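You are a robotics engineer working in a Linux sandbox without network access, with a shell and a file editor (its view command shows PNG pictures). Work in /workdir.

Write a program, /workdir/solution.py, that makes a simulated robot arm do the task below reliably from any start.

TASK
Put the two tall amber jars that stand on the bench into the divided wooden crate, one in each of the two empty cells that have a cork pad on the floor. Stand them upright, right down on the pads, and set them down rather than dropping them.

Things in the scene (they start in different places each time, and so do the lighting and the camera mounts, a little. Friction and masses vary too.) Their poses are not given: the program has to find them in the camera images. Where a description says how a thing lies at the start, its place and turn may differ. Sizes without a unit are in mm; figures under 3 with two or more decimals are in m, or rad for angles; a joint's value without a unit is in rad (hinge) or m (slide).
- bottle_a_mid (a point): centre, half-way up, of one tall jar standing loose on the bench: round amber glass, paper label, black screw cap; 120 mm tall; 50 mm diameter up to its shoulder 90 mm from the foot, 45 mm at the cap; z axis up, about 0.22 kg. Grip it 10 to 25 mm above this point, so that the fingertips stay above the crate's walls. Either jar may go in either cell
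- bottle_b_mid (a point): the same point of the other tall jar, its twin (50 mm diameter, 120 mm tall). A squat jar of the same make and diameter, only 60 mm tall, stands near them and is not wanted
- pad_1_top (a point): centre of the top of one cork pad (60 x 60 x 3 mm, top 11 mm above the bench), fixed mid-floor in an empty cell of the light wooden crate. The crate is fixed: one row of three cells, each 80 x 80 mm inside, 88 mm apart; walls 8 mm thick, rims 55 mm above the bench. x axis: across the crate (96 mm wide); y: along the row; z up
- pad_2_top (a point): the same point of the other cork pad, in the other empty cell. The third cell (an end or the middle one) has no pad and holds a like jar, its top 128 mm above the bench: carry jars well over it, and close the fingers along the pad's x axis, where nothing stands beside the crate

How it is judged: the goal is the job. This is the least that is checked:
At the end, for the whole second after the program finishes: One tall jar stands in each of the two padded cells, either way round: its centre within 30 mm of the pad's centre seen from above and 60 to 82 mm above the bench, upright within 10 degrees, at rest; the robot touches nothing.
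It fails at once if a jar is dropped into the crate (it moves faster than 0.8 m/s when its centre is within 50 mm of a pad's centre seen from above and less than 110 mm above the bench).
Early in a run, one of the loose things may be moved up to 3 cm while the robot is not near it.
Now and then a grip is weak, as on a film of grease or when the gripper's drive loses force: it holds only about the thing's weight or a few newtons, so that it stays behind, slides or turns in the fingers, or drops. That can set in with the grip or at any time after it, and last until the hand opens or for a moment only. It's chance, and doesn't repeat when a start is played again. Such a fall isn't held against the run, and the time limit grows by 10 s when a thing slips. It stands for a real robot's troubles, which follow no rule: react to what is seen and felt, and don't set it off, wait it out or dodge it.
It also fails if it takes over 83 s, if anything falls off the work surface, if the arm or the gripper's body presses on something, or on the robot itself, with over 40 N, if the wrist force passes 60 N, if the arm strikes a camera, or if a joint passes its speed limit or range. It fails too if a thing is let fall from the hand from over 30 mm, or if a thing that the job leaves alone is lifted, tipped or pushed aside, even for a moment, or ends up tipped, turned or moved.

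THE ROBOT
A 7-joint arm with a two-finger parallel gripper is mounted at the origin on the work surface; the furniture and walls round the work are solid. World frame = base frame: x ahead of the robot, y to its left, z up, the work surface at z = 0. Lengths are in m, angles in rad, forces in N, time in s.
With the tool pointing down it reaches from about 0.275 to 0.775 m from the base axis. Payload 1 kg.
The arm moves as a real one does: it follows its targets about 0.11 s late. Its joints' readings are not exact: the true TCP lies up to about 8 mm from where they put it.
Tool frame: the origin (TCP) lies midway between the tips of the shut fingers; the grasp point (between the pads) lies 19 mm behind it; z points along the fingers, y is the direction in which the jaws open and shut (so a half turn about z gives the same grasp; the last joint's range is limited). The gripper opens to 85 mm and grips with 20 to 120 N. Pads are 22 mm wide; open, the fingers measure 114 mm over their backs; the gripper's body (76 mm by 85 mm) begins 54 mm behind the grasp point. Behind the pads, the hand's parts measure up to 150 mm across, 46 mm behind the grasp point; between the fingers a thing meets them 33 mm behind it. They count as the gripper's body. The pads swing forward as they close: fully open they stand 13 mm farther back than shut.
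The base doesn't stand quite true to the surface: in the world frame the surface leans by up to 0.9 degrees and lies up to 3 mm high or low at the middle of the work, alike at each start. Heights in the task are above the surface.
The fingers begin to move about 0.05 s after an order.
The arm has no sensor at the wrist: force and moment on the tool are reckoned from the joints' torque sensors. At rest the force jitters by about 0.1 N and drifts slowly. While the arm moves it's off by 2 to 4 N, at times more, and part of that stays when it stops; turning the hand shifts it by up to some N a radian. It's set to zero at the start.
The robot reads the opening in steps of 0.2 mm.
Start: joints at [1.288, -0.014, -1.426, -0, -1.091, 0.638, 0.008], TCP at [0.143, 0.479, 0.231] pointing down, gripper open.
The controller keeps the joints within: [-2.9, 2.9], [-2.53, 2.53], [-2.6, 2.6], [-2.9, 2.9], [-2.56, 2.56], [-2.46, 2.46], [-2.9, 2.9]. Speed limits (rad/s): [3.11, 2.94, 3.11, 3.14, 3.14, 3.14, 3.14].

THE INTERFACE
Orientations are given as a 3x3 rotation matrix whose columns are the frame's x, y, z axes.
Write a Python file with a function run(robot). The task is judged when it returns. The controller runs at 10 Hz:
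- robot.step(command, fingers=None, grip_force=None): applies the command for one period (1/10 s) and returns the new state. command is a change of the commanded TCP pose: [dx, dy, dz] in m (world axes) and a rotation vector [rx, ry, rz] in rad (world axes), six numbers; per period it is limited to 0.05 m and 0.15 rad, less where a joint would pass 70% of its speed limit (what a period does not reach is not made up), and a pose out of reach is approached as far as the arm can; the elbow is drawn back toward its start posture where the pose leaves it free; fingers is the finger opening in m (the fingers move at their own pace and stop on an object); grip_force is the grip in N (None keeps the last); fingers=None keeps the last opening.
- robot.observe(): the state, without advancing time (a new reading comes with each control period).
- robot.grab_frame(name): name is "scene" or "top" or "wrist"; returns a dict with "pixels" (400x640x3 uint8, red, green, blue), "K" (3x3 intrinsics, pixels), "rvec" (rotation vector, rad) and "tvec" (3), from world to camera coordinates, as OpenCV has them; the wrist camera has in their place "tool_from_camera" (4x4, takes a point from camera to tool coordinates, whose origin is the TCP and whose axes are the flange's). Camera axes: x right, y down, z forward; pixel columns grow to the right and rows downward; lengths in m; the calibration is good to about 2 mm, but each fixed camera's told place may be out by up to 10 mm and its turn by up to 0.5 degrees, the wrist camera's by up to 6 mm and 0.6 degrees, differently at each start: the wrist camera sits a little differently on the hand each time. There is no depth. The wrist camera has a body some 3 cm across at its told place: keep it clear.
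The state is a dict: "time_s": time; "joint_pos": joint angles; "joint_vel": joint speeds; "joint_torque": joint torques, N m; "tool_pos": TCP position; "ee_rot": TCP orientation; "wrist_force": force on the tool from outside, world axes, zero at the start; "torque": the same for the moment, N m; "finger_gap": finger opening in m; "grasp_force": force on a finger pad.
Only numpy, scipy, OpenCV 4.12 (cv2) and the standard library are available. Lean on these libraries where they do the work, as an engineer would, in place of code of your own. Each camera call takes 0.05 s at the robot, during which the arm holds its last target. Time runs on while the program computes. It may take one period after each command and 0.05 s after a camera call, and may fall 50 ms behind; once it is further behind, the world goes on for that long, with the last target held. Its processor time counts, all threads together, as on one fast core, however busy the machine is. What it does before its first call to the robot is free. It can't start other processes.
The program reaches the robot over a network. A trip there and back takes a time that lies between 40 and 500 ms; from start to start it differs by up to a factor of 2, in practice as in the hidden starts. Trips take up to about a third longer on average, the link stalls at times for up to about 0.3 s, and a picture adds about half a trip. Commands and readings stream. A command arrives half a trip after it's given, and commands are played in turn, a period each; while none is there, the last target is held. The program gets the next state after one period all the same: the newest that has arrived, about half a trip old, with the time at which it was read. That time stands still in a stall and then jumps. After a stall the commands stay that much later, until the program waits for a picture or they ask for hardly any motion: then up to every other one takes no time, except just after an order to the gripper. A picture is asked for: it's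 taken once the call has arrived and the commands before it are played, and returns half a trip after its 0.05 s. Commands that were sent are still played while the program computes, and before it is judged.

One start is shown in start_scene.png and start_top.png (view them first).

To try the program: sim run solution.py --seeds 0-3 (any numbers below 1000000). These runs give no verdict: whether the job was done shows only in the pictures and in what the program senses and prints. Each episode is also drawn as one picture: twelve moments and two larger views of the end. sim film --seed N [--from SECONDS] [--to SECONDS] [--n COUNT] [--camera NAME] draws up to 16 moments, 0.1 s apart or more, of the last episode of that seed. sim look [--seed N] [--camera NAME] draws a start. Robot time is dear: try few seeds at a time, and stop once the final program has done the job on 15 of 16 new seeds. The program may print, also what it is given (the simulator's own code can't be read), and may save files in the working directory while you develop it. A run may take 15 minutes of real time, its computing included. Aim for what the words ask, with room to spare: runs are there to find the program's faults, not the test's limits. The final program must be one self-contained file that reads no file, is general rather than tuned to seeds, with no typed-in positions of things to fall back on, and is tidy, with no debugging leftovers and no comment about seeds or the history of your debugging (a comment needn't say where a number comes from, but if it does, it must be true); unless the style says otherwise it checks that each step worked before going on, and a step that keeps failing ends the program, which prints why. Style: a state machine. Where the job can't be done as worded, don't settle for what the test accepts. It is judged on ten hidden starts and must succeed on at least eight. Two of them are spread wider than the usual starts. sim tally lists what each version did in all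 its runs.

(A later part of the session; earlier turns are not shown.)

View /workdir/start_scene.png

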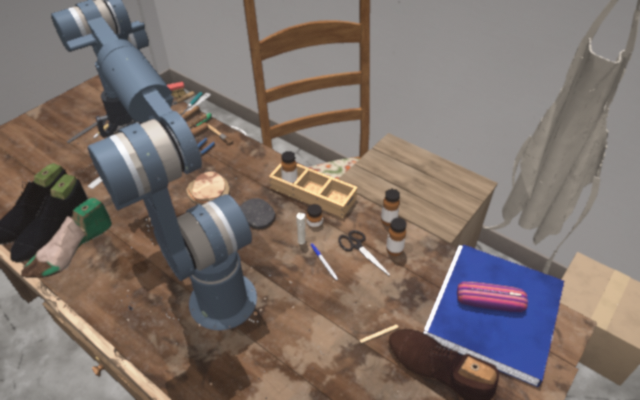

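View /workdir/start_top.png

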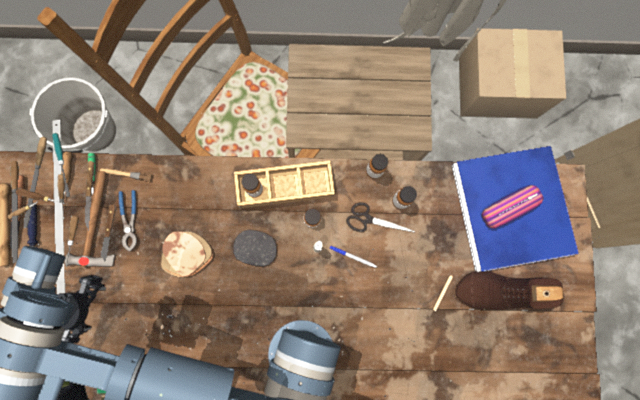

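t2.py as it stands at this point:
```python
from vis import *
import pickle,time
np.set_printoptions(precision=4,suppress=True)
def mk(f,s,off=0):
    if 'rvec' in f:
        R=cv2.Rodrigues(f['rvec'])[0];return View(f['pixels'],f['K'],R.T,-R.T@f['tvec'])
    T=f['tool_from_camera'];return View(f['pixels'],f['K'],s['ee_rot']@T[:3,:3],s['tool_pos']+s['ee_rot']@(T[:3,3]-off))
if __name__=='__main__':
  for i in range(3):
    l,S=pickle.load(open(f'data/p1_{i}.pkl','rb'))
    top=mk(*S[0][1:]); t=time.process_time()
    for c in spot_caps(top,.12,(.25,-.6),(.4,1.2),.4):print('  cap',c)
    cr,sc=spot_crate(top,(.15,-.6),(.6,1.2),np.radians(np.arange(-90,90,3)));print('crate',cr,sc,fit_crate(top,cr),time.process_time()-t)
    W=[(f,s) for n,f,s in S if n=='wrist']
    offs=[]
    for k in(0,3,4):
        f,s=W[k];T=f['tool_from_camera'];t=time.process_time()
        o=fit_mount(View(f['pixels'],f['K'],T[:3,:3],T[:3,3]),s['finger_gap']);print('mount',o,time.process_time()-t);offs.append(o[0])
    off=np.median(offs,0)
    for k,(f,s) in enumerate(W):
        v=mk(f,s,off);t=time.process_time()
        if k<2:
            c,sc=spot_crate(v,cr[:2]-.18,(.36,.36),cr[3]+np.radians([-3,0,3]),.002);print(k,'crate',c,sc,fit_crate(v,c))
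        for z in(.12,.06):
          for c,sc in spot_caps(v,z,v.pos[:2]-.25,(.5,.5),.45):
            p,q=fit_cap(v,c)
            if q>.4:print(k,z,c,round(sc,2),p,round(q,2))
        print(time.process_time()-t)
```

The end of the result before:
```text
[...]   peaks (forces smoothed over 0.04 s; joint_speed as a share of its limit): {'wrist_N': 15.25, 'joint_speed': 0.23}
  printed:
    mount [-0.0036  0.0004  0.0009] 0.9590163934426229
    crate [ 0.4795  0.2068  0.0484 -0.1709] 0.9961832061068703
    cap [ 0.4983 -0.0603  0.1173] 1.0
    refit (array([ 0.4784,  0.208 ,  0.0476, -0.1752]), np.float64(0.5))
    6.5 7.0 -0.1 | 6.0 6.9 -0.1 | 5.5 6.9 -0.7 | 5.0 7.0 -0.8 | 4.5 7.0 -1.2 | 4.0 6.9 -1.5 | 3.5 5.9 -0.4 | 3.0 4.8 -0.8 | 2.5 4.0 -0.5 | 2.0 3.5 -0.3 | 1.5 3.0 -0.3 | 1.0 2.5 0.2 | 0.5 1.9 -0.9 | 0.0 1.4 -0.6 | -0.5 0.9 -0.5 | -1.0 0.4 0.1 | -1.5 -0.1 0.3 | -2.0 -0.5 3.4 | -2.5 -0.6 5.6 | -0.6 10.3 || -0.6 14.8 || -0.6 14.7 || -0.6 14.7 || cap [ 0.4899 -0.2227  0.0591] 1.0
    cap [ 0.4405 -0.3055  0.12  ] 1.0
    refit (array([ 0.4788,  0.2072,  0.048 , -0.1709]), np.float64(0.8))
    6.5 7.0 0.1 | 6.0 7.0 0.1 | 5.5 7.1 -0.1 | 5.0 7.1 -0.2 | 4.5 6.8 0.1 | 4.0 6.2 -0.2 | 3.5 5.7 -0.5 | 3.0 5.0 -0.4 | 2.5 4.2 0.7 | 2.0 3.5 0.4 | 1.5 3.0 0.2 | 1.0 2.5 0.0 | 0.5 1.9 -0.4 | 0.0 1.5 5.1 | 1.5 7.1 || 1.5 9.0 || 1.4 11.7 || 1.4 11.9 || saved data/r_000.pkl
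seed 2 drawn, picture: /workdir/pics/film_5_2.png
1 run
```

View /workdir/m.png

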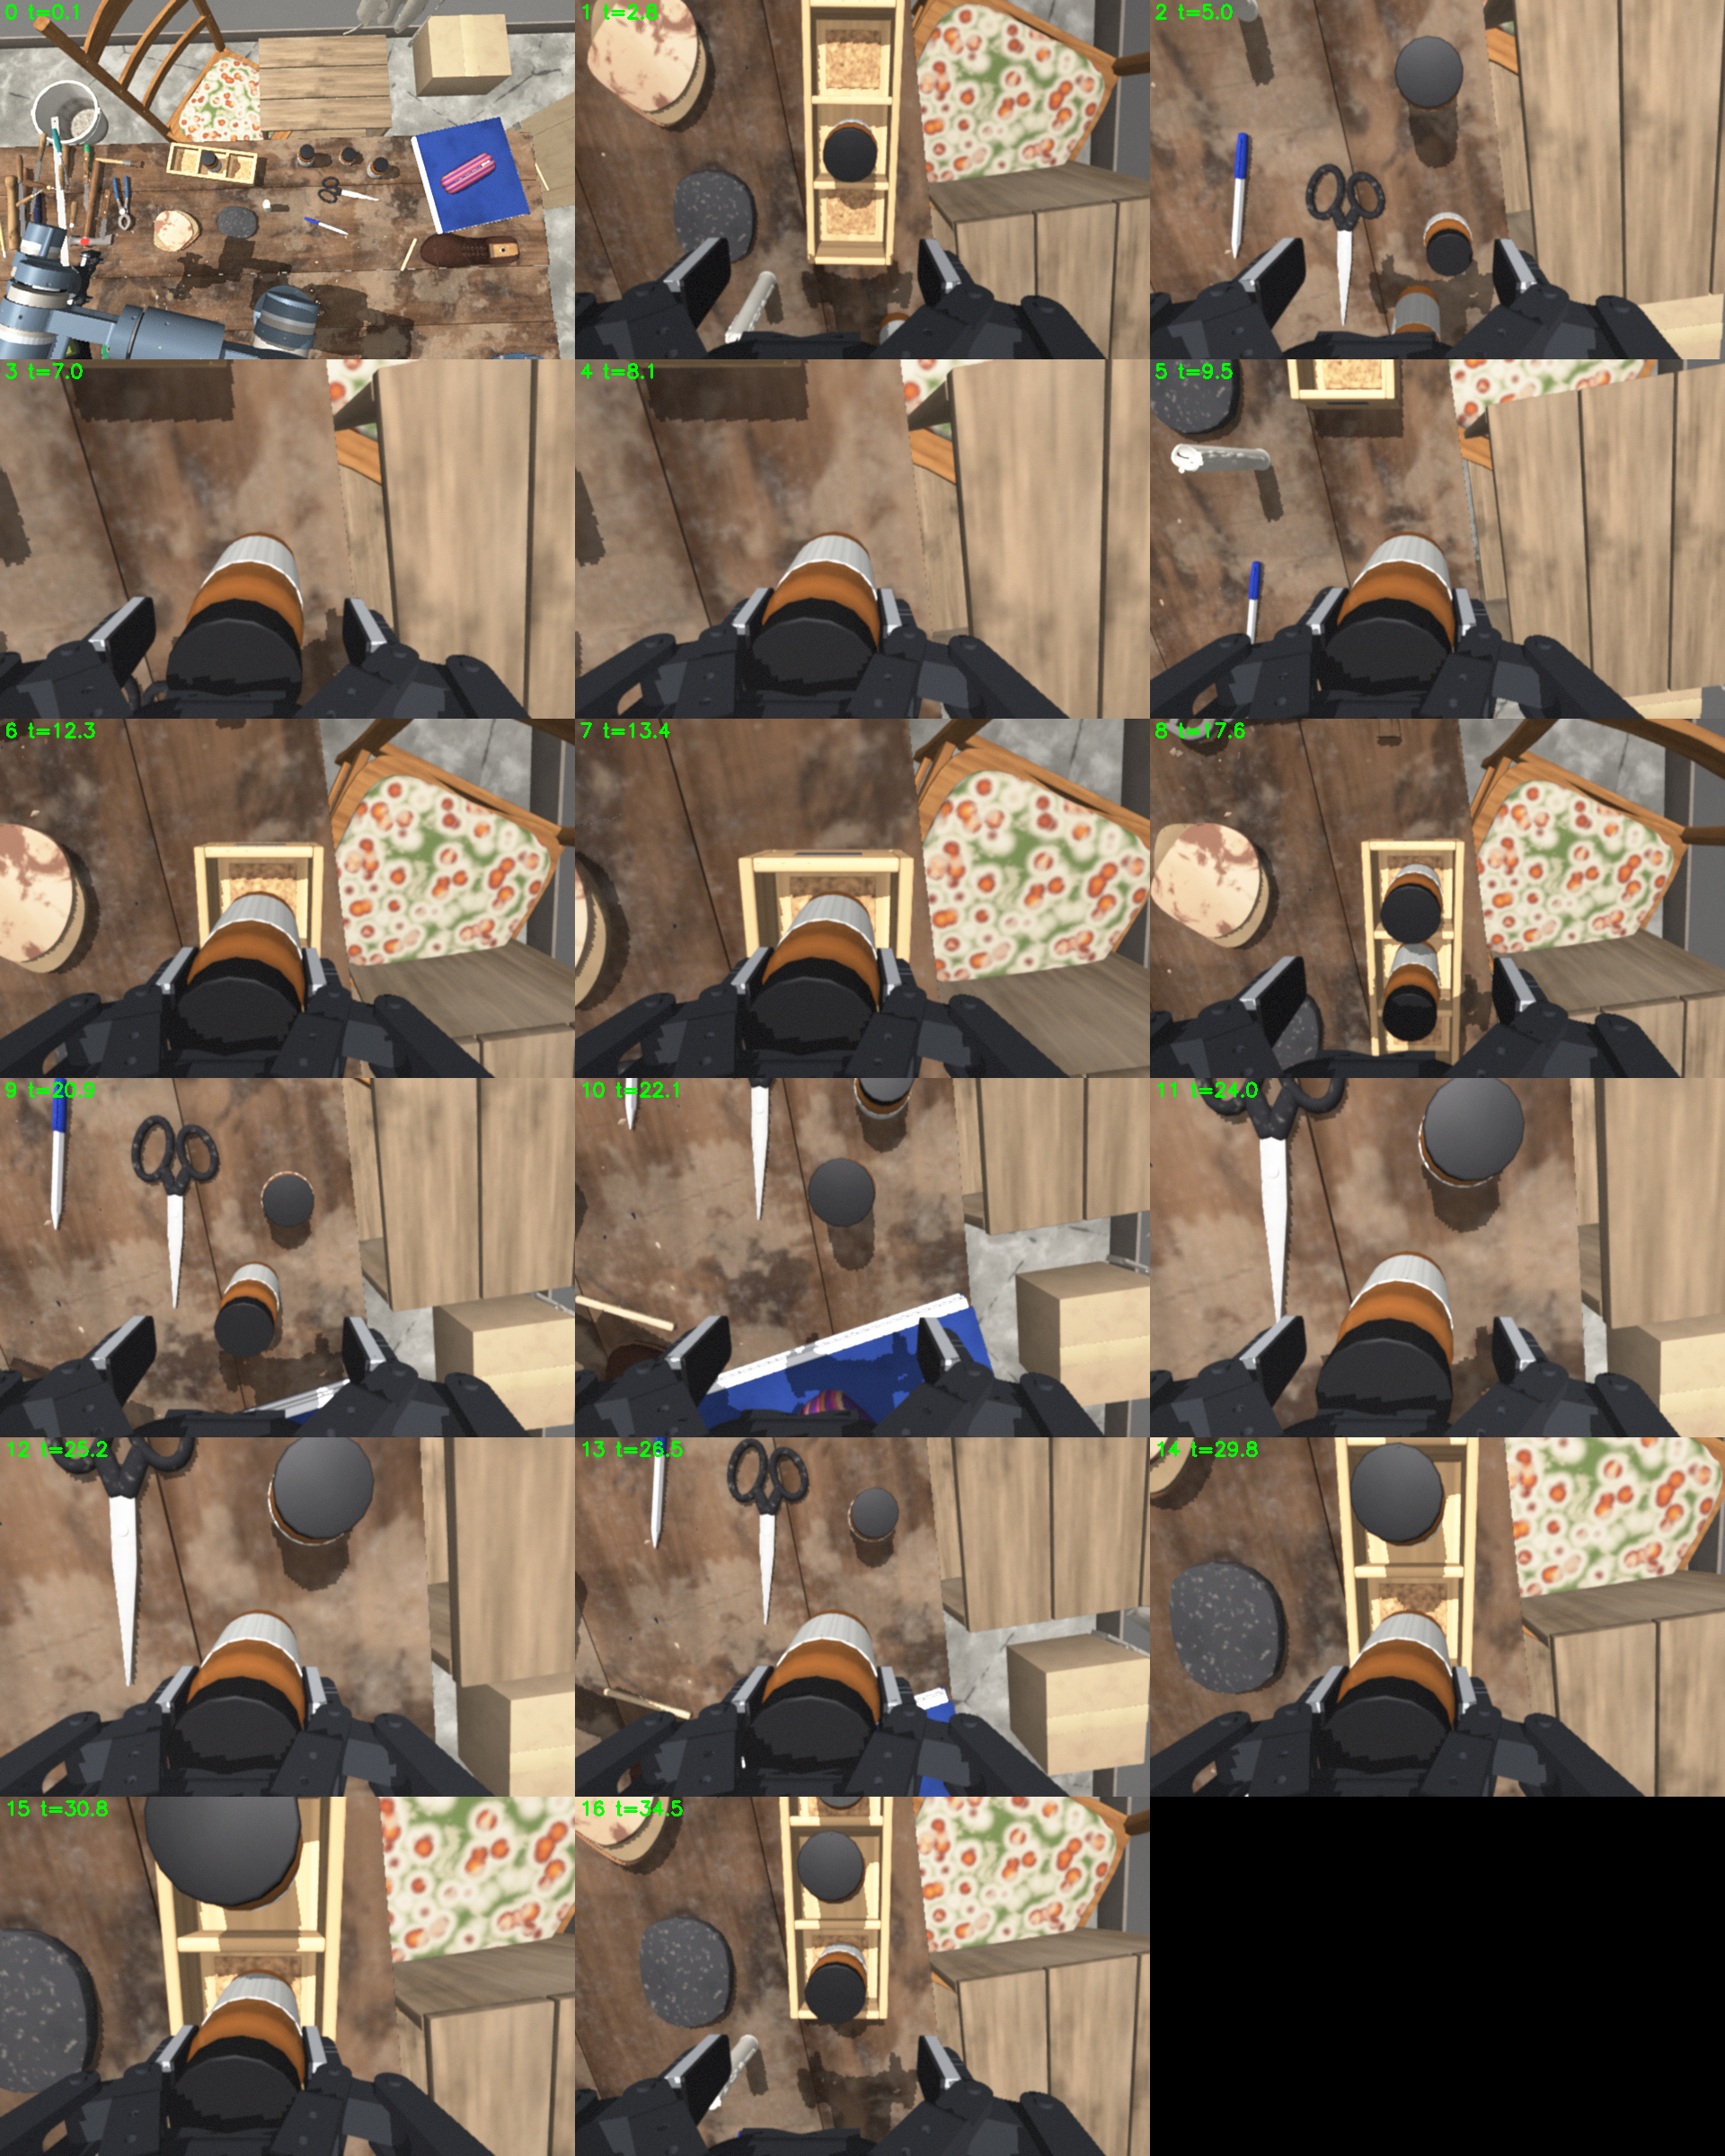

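```bash
cd /workdir; sim run dev.py --seeds 10-15 | cut -c1-260; cat > grip.py <<'E'
import sys,pickle,numpy as np
for n in sys.argv[1:]:
    log=pickle.load(open(f'data/r_{int(n):03d}.pkl','rb'));on=False;print('run',n);last=None
    for e in log:
        if e[0]!='step':continue
        f=e[2].get('fingers')
        if f is not None:
            if (f<.02)!=on: print('\n  ','close' if f<.02 else 'open',round(e[3]['time_s'],1),end=': ')
            on=f<.02
        s=e[3];k=(round(s['finger_gap']*1000,1),round(s['grasp_force']))
        if on and (last is None or abs(k[0]-last[0])>.3 or abs(k[1]-last[1])>2) and k[0]<56:print(f"t{s['time_s']:.1f} z{s['tool_pos'][2]*1000:.0f} {k}",end=' ');last=k
    print()
E
python3 grip.py 0 1 2 3 4 5 6
```

```text
seed 10: stopped at 29.37 s: the force at the wrist passed 60 N (29.37 s, 0.54 s of it while the program computed)
  peaks (forces smoothed over 0.04 s; joint_speed as a share of its limit): {'wrist_N': 68.1, 'joint_speed': 0.24}
  printed:
    mount [-0.0029 -0.0041  0.0026] 0.9180327868852459
    crate [ 0.4386  0.1738  0.0488 -0.1014] 0.9274809160305344
    cap [ 0.4734 -0.0889  0.1165] 1.0
    refit (array([ 0.438 ,  0.1755,  0.0475, -0.1161]), np.float64(0.40384615384615385))
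    6.5 7.0 -0.3 | 6.0 7.0 -0.3 | 5.5 7.0 -0.2 | 5.0 7.1 -0.7 | 4.5 7.1 -0.9 | 4.0 6.9 -0.8 | 3.5 6.3 -0.3 | 3.0 5.6 -0.1 | 2.5 4.7 -0.9 | 2.0 3.9 0.3 | 1.5 3.3 -0.2 | 1.0 2.7 -0.5 | 0.5 2.2 -0.2 | 0.0 1.7 0.5 | -0.5 1.2 0.6 | -1.0 0.7 0.6 | -1.5 0.2 0.4 | -2.
seed 11: ran (37.53 s, 0.69 s of it while the program computed)
  peaks (forces smoothed over 0.04 s; joint_speed as a share of its limit): {'wrist_N': 17.57, 'joint_speed': 0.27}
  printed:
    mount [-0.004   0.0012  0.0026] 0.9180327868852459
    crate [0.4983 0.2472 0.0497 0.0324] 0.9761904761904762
    cap [ 0.5108 -0.0001  0.1155] 1.0
    refit (array([0.4973, 0.2475, 0.0472, 0.031 ]), np.float64(0.6221374045801527))
    6.5 7.0 -0.3 | 6.0 7.0 -0.3 | 5.5 7.0 -0.5 | 5.0 7.0 -1.2 | 4.5 7.0 -1.6 | 4.0 6.9 -1.8 | 3.5 6.1 -1.0 | 3.0 5.0 0.2 | 2.5 4.2 0.3 | 2.0 3.6 0.7 | 1.5 3.1 0.2 | 1.0 2.5 0.2 | 0.5 2.0 0.3 | 0.0 1.5 1.5 | -0.5 1.0 1.4 | -1.0 0.5 1.1 | -1.5 0.0 0.5 | -2.0 -0.
    cap [ 0.4272 -0.3945  0.1218] 1.0
    refit (array([0.4968, 0.2474, 0.0479, 0.0313]), np.float64(0.8166666666666667))
    6.5 7.0 -0.0 | 6.0 7.0 -0.2 | 5.5 7.0 0.1 | 5.0 7.1 -0.2 | 4.5 7.0 -0.8 | 4.0 6.5 -0.8 | 3.5 5.9 0.6 | 3.0 5.1 -0.0 | 2.5 4.2 -0.5 | 2.0 3.6 -0.4 | 1.5 3.1 -0.5 | 1.0 2.5 -0.2 | 0.5 2.0 -1.1 | 0.0 1.5 -1.0 | -0.5 1.0 -0.8 | -1.0 0.5 -0.2 | -1.5 0.5 4.8 | -
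seed 12: ran (35.79 s, 0.5 s of it while the program computed)
  peaks (forces smoothed over 0.04 s; joint_speed as a share of its limit): {'wrist_N': 15.66, 'joint_speed': 0.29}
  printed:
    mount [ 0.0027 -0.0007 -0.0041] 0.9180327868852459
    crate [0.4443 0.1996 0.0476 0.092 ] 0.8333333333333334
    cap [ 0.5274 -0.0378  0.1155] 1.0
    refit (array([0.4442, 0.2007, 0.0463, 0.0903]), np.float64(0.3798076923076923))
    6.5 7.0 0.5 | 6.0 7.0 0.1 | 5.5 7.0 0.4 | 5.0 7.1 -0.2 | 4.5 7.1 -0.3 | 4.0 6.6 0.0 | 3.5 5.9 -0.1 | 3.0 5.0 -0.3 | 2.5 4.2 -0.7 | 2.0 3.6 -0.3 | 1.5 3.1 -0.2 | 1.0 2.5 0.2 | 0.5 2.0 -0.4 | 0.0 1.5 -0.9 | -0.5 1.0 -0.7 | -1.0 0.5 -0.6 | -1.5 0.0 -0.3 | -2.
    cap [ 0.4558 -0.2275  0.1192] 1.0
    refit (array([0.4442, 0.2001, 0.0467, 0.0925]), np.float64(0.540650406504065))
    6.5 7.0 0.0 | 6.0 7.0 -0.1 | 5.5 7.1 0.4 | 5.0 7.1 0.0 | 4.5 7.0 -0.1 | 4.0 6.4 0.4 | 3.5 5.9 0.6 | 3.0 5.2 2.0 | 2.5 4.4 6.3 | 4.3 12.5 || 4.3 12.4 || 4.3 12.5 || 4.3 12.4 || saved data/r_002.pkl
seed 13: ran (42.14 s, 0.51 s of it while the program computed)
  peaks (forces smoothed over 0.04 s; joint_speed as a share of its limit): {'wrist_N': 14.6, 'joint_speed': 0.3}
  printed:
    mount [ 0.0004  0.0026 -0.0025] 0.9426229508196722
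    crate [0.4785 0.243  0.0482 0.2099] 0.8387096774193549
    cap [ 0.4967 -0.0945  0.0564] 1.0
    cap [ 0.4908 -0.2574  0.1196] 1.0
    refit (array([0.4785, 0.2438, 0.0464, 0.215 ]), np.float64(0.4029126213592233))
    6.5 7.0 -0.0 | 6.0 7.0 -0.1 | 5.5 7.0 -0.0 | 5.0 7.0 0.1 | 4.5 7.0 0.2 | 4.0 7.0 1.0 | 3.5 6.3 0.2 | 3.0 5.2 -0.4 | 2.5 4.3 0.1 | 2.0 3.7 1.0 | 1.5 3.2 0.6 | 1.0 2.6 1.3 | 0.5 2.1 0.6 | 0.0 1.6 0.4 | -0.5 1.1 0.2 | -1.0 0.6 0.1 | -1.5 0.1 0.1 | -2.0 -0.4 0
    refit (array([0.4779, 0.2429, 0.047 , 0.2111]), np.float64(0.532258064516129))
    6.5 7.0 -0.2 | 6.0 7.0 -0.0 | 5.5 7.0 -0.2 | 5.0 7.0 -0.8 | 4.5 7.1 -1.7 | 4.0 6.8 -1.0 | 3.5 6.2 -0.6 | 3.0 5.4 0.3 | 2.5 4.5 -0.5 | 2.0 3.8 -1.1 | 1.5 3.2 0.5 | 1.0 2.6 0.2 | 0.5 2.1 0.3 | 0.0 1.6 0.4 | -0.5 1.1 0.7 | -1.0 0.6 0.2 | -1.5 0.1 0.3 | -2.0 -
seed 14: ran (35.6 s, 0.3 s of it while the program computed)
  peaks (forces smoothed over 0.04 s; joint_speed as a share of its limit): {'wrist_N': 16.12, 'joint_speed': 0.31}
  printed:
    mount [-0.002   0.0011 -0.0013] 0.9344262295081968
    crate [0.4391 0.255  0.0474 0.2062] 0.9316546762589928
    cap [0.4381 0.0062 0.1163] 1.0
    refit (array([0.4397, 0.2563, 0.0459, 0.2097]), np.float64(0.4068627450980392))
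    6.5 7.0 -0.0 | 6.0 7.0 -0.2 | 5.5 7.0 -0.7 | 5.0 7.0 -1.0 | 4.5 7.0 -0.9 | 4.0 6.7 -0.9 | 3.5 5.8 -1.2 | 3.0 4.8 -0.6 | 2.5 4.1 -0.9 | 2.0 3.5 -0.7 | 1.5 3.0 -0.5 | 1.0 2.5 -1.3 | 0.5 1.9 -1.1 | 0.0 1.4 -1.1 | -0.5 0.9 -1.5 | -1.0 0.4 -1.4 | -1.5 -0.1 -2.0
    refit (array([0.439 , 0.255 , 0.0479, 0.2054]), np.float64(0.8426966292134831))
    6.5 7.0 -0.2 | 6.0 7.0 0.5 | 5.5 7.1 0.7 | 5.0 7.1 0.3 | 4.5 6.8 0.6 | 4.0 6.3 1.6 | 3.5 5.8 1.4 | 3.0 4.9 1.1 | 2.5 4.1 0.8 | 2.0 3.5 1.2 | 1.5 3.0 1.0 | 1.0 2.5 0.9 | 0.5 1.9 0.4 | 0.0 1.4 0.9 | -0.5 0.9 0.8 | -1.0 0.4 1.2 | -1.5 -0.1 1.9 | -2.0 -0.6 1.3
seed 15: ran (34.05 s, 0.27 s of it while the program computed)
  peaks (forces smoothed over 0.04 s; joint_speed as a share of its limit): {'wrist_N': 15.66, 'joint_speed': 0.27}
  printed:
    mount [ 0.0018 -0.0057 -0.0035] 0.9426229508196722
    crate [0.4408 0.155  0.0497 0.0048] 0.9236641221374046
    cap [ 0.4922 -0.058   0.117 ] 1.0
    refit (array([0.4405, 0.1574, 0.0465, 0.0008]), np.float64(0.3798076923076923))
    6.5 7.0 -0.3 | 6.0 7.0 -0.1 | 5.5 7.0 -0.7 | 5.0 7.1 -0.8 | 4.5 7.0 -1.5 | 4.0 6.5 -1.3 | 3.5 5.9 -1.3 | 3.0 5.1 -1.4 | 2.5 4.3 -1.7 | 2.0 3.6 -1.1 | 1.5 3.1 -1.0 | 1.0 2.5 -0.6 | 0.5 2.0 -0.4 | 0.0 1.5 -0.8 | -0.5 1.0 -0.5 | -1.0 0.5 -0.0 | -1.5 0.0 -0.3 
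    refit (array([0.4404, 0.1564, 0.0483, 0.0032]), np.float64(0.7074340527577938))
    6.5 7.0 0.1 | 6.0 7.0 0.1 | 5.5 7.1 -0.7 | 5.0 7.1 -1.6 | 4.5 6.9 -0.8 | 4.0 6.2 -0.4 | 3.5 5.8 -0.1 | 3.0 5.2 -0.2 | 2.5 4.3 0.0 | 2.0 3.6 0.3 | 1.5 3.1 0.3 | 1.0 2.5 1.0 | 0.5 2.0 0.7 | 0.0 1.5 1.0 | -0.5 1.0 0.7 | -1.0 0.5 0.1 | -1.5 0.2 7.9 | 0.2 8.2 |
seed 10 drawn, picture: /workdir/pics/film_11_10.png
seed 11 drawn, picture: /workdir/pics/film_11_11.png
seed 12 drawn, picture: /workdir/pics/film_11_12.png
seed 13 drawn, picture: /workdir/pics/film_11_13.png
seed 14 drawn, picture: /workdir/pics/film_11_14.png
seed 15 drawn, picture: /workdir/pics/film_11_15.png
6 run
run 0

   close 7.1: t7.4 z62 (48.8, 27) 
   open 15.8: 
   close 24.1: t24.4 z64 (49.1, 26) 
   open 32.7: 
run 1

   close 7.3: t7.6 z60 (49.3, 23) t7.7 z60 (49.3, 26) 
   open 16.0: 
   close 24.5: 
   open 34.3: 
run 2

   close 7.4: t7.7 z60 (49.1, 8) t7.8 z60 (48.8, 28) 
   open 16.3: 
   close 24.2: t24.5 z64 (49.1, 26) t25.0 z64 (48.8, 23) t25.4 z64 (49.1, 19) t25.7 z82 (48.6, 33) 
   open 32.6: 
run 3

   close 9.1: t9.4 z64 (51.7, 0) t9.5 z64 (49.3, 26) 
   open 19.4: 
   close 27.9: t28.2 z65 (51.1, 0) t28.3 z65 (48.8, 28) 
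   open 38.3: 
run 4

   close 6.9: t7.2 z61 (49.1, 19) t7.3 z61 (49.1, 26) 
   open 15.7: 
   close 22.4: 
   open 30.8: 
run 5

   close 6.7: t7.0 z61 (48.8, 26) 
   open 15.3: 
   close 22.4: t22.7 z64 (49.1, 26) t22.9 z64 (49.1, 16) t23.0 z64 (49.3, 7) t23.9 z86 (48.2, 2) t24.0 z113 (44.6, 4) t24.1 z141 (32.3, 0) t24.2 z167 (16.1, 0) t24.3 z192 (0.9, 0) t24.4 z211 (0.0, 0) 
   open 32.4: 
Traceback (most recent call last):
  File "/workdir/grip.py", line 3, in <module>
    log=pickle.load(open(f'data/r_{int(n):03d}.pkl','rb'));on=False;print('run',n);last=None
                    ~~~~^^^^^^^^^^^^^^^^^^^^^^^^^^^^^^^^^
FileNotFoundError: [Errno 2] No such file or directory: 'data/r_006.pkl'
```

```bash
cd /workdir; sim film --seed 10 --from 21.5 --to 29.4 --n 16 --camera wrist; ls data; sim film --seed 15 --from 22.5 --to 25.5 --n 12 --camera wrist
```

View /workdir/pics/film_11_10.png

```text
picture: /workdir/pics/part_0_10.png
p0.pkl
p1_0.pkl
p1_1.pkl
p1_2.pkl
r_000.pkl
r_001.pkl
r_002.pkl
r_003.pkl
r_004.pkl
r_005.pkl
picture: /workdir/pics/part_1_15.png
```

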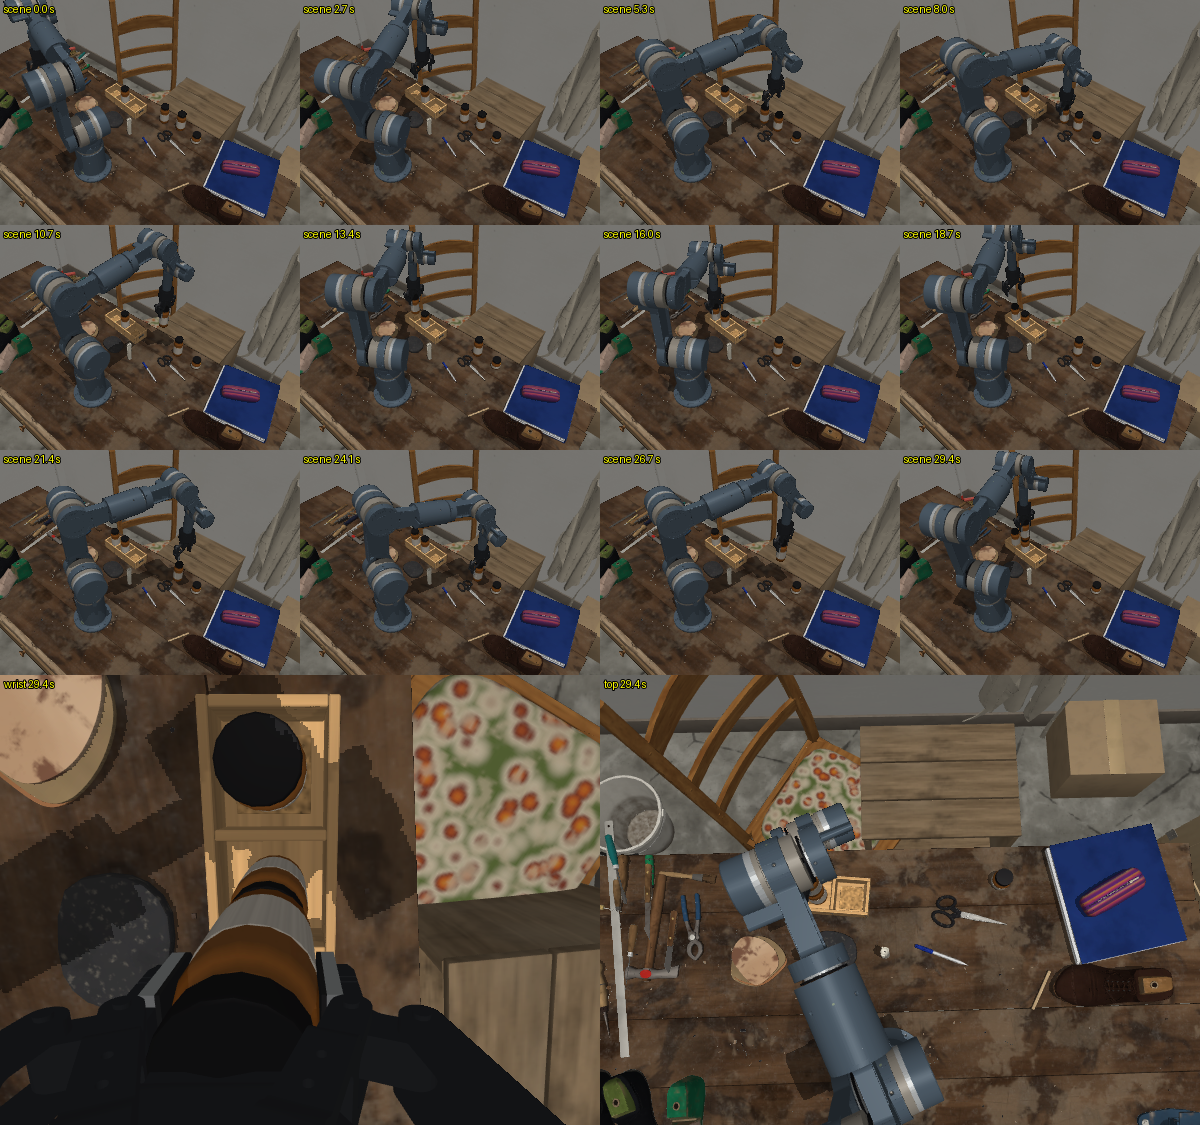

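```bash
cd /workdir; for s in 10 20 21 22 23 24 25 26 27 28 29 30 31 32 33 34 35 36 37 38 39 40 41 42; do p=$(sim look --seed $s --camera top | cut -d' ' -f2); cp $p data/top_$s.png; done
cat > t4.py <<'E'
from t2 import *
import glob
s,d=pickle.load(open('data/p0.pkl','rb'));f=dict(d['top']);ims=[]
for n in sorted(glob.glob('data/top_*.png')):
    im=cv2.imread(n);f['pixels']=im[...,::-1].copy();v=mk(f,s)
    caps=spot_caps(v,.12,(.22,-.6),(.4,1.2),.5);cr,sc=spot_crate(v,(.15,-.6),(.6,1.2),np.radians(np.arange(-45,45,3)))
    print(n,[round(c[1],2) for c in caps],cr,round(sc,2))
    ims.append(cv2.resize(im[125:265,130:490],None,fx=1.75,fy=1.75,interpolation=cv2.INTER_CUBIC))
cv2.imwrite('m.png',np.vstack([np.hstack(ims[i:i+3]) for i in range(0,24,3)]))
E
python3 t4.py
```

View /workdir/m.png

View /workdir/pics/part_1_15.png

```text
data/top_10.png [0.9, 0.86, 0.85, 0.59, 0.55, 0.55] [ 0.411   0.195   0.055  -0.1047] 0.27
data/top_20.png [0.94, 0.9, 0.88, 0.79, 0.69, 0.62, 0.54, 0.51] [ 0.423   0.135   0.055  -0.1571] 0.37
data/top_21.png [0.87, 0.85, 0.84, 0.78, 0.61, 0.58, 0.56, 0.55] [0.408  0.252  0.055  0.0524] 0.33
data/top_22.png [0.94, 0.9, 0.89, 0.82, 0.61, 0.58] [0.441 0.159 0.055 0.   ] 0.28
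data/top_23.png [0.93, 0.92, 0.89, 0.8, 0.66, 0.64, 0.58, 0.54] [ 0.426   0.294   0.055  -0.1047] 0.43
data/top_24.png [0.96, 0.94, 0.9, 0.89, 0.54, 0.53, 0.52] [0.45   0.237  0.055  0.1571] 0.41
data/top_25.png [0.9, 0.59, 0.56, 0.51] [0.432  0.15   0.055  0.0524] 0.33
data/top_26.png [0.92, 0.91, 0.9, 0.84, 0.59, 0.54] [0.42   0.264  0.055  0.1571] 0.34
data/top_27.png [0.94, 0.91, 0.88, 0.82, 0.63, 0.56] [ 0.438   0.228   0.055  -0.2094] 0.4
data/top_28.png [0.96, 0.96, 0.93, 0.91, 0.7, 0.59, 0.55] [0.459 0.243 0.055 0.   ] 0.37
data/top_29.png [0.94, 0.89, 0.88, 0.82, 0.59, 0.58, 0.57, 0.51] [0.423 0.198 0.055 0.   ] 0.28
data/top_30.png [0.89, 0.89, 0.88, 0.81, 0.66, 0.57, 0.55, 0.52, 0.5] [0.435 0.147 0.055 0.   ] 0.34
data/top_31.png [0.95, 0.95, 0.94, 0.92, 0.61, 0.54, 0.5] [ 0.408   0.219   0.055  -0.0524] 0.44
data/top_32.png [0.93, 0.92, 0.91, 0.83, 0.67, 0.55, 0.52] [0.393  0.222  0.055  0.0524] 0.38
data/top_33.png [0.92, 0.9, 0.89, 0.78, 0.58, 0.57, 0.54, 0.54] [0.405  0.213  0.055  0.3142] 0.29
data/top_34.png [0.9, 0.89, 0.87, 0.55, 0.5] [ 0.414   0.24    0.055  -0.0524] 0.37
data/top_35.png [0.93, 0.86, 0.68, 0.57, 0.51] [0.456 0.189 0.055 0.   ] 0.32
data/top_36.png [0.94, 0.89, 0.76, 0.7, 0.57] [ 0.399   0.195   0.055  -0.1571] 0.35
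data/top_37.png [0.94, 0.91, 0.87, 0.86, 0.55, 0.54, 0.53] [ 0.411   0.237   0.055  -0.1571] 0.44
data/top_38.png [0.94, 0.92, 0.81, 0.7, 0.66, 0.61, 0.53, 0.53, 0.52] [0.414  0.06   0.055  0.0524] 0.38
data/top_39.png [0.92, 0.92, 0.91, 0.9, 0.58, 0.53, 0.52] [ 0.414   0.267   0.055  -0.0524] 0.31
data/top_40.png [0.91, 0.9, 0.89, 0.86, 0.63, 0.58, 0.57, 0.53] [0.459 0.243 0.055 0.   ] 0.35
data/top_41.png [0.94, 0.9, 0.9, 0.74, 0.61, 0.57, 0.5, 0.5] [ 0.435   0.168   0.055  -0.2094] 0.28
data/top_42.png [0.93, 0.93, 0.88, 0.83, 0.56, 0.55, 0.51] [ 0.447   0.213   0.055  -0.1047] 0.32
```

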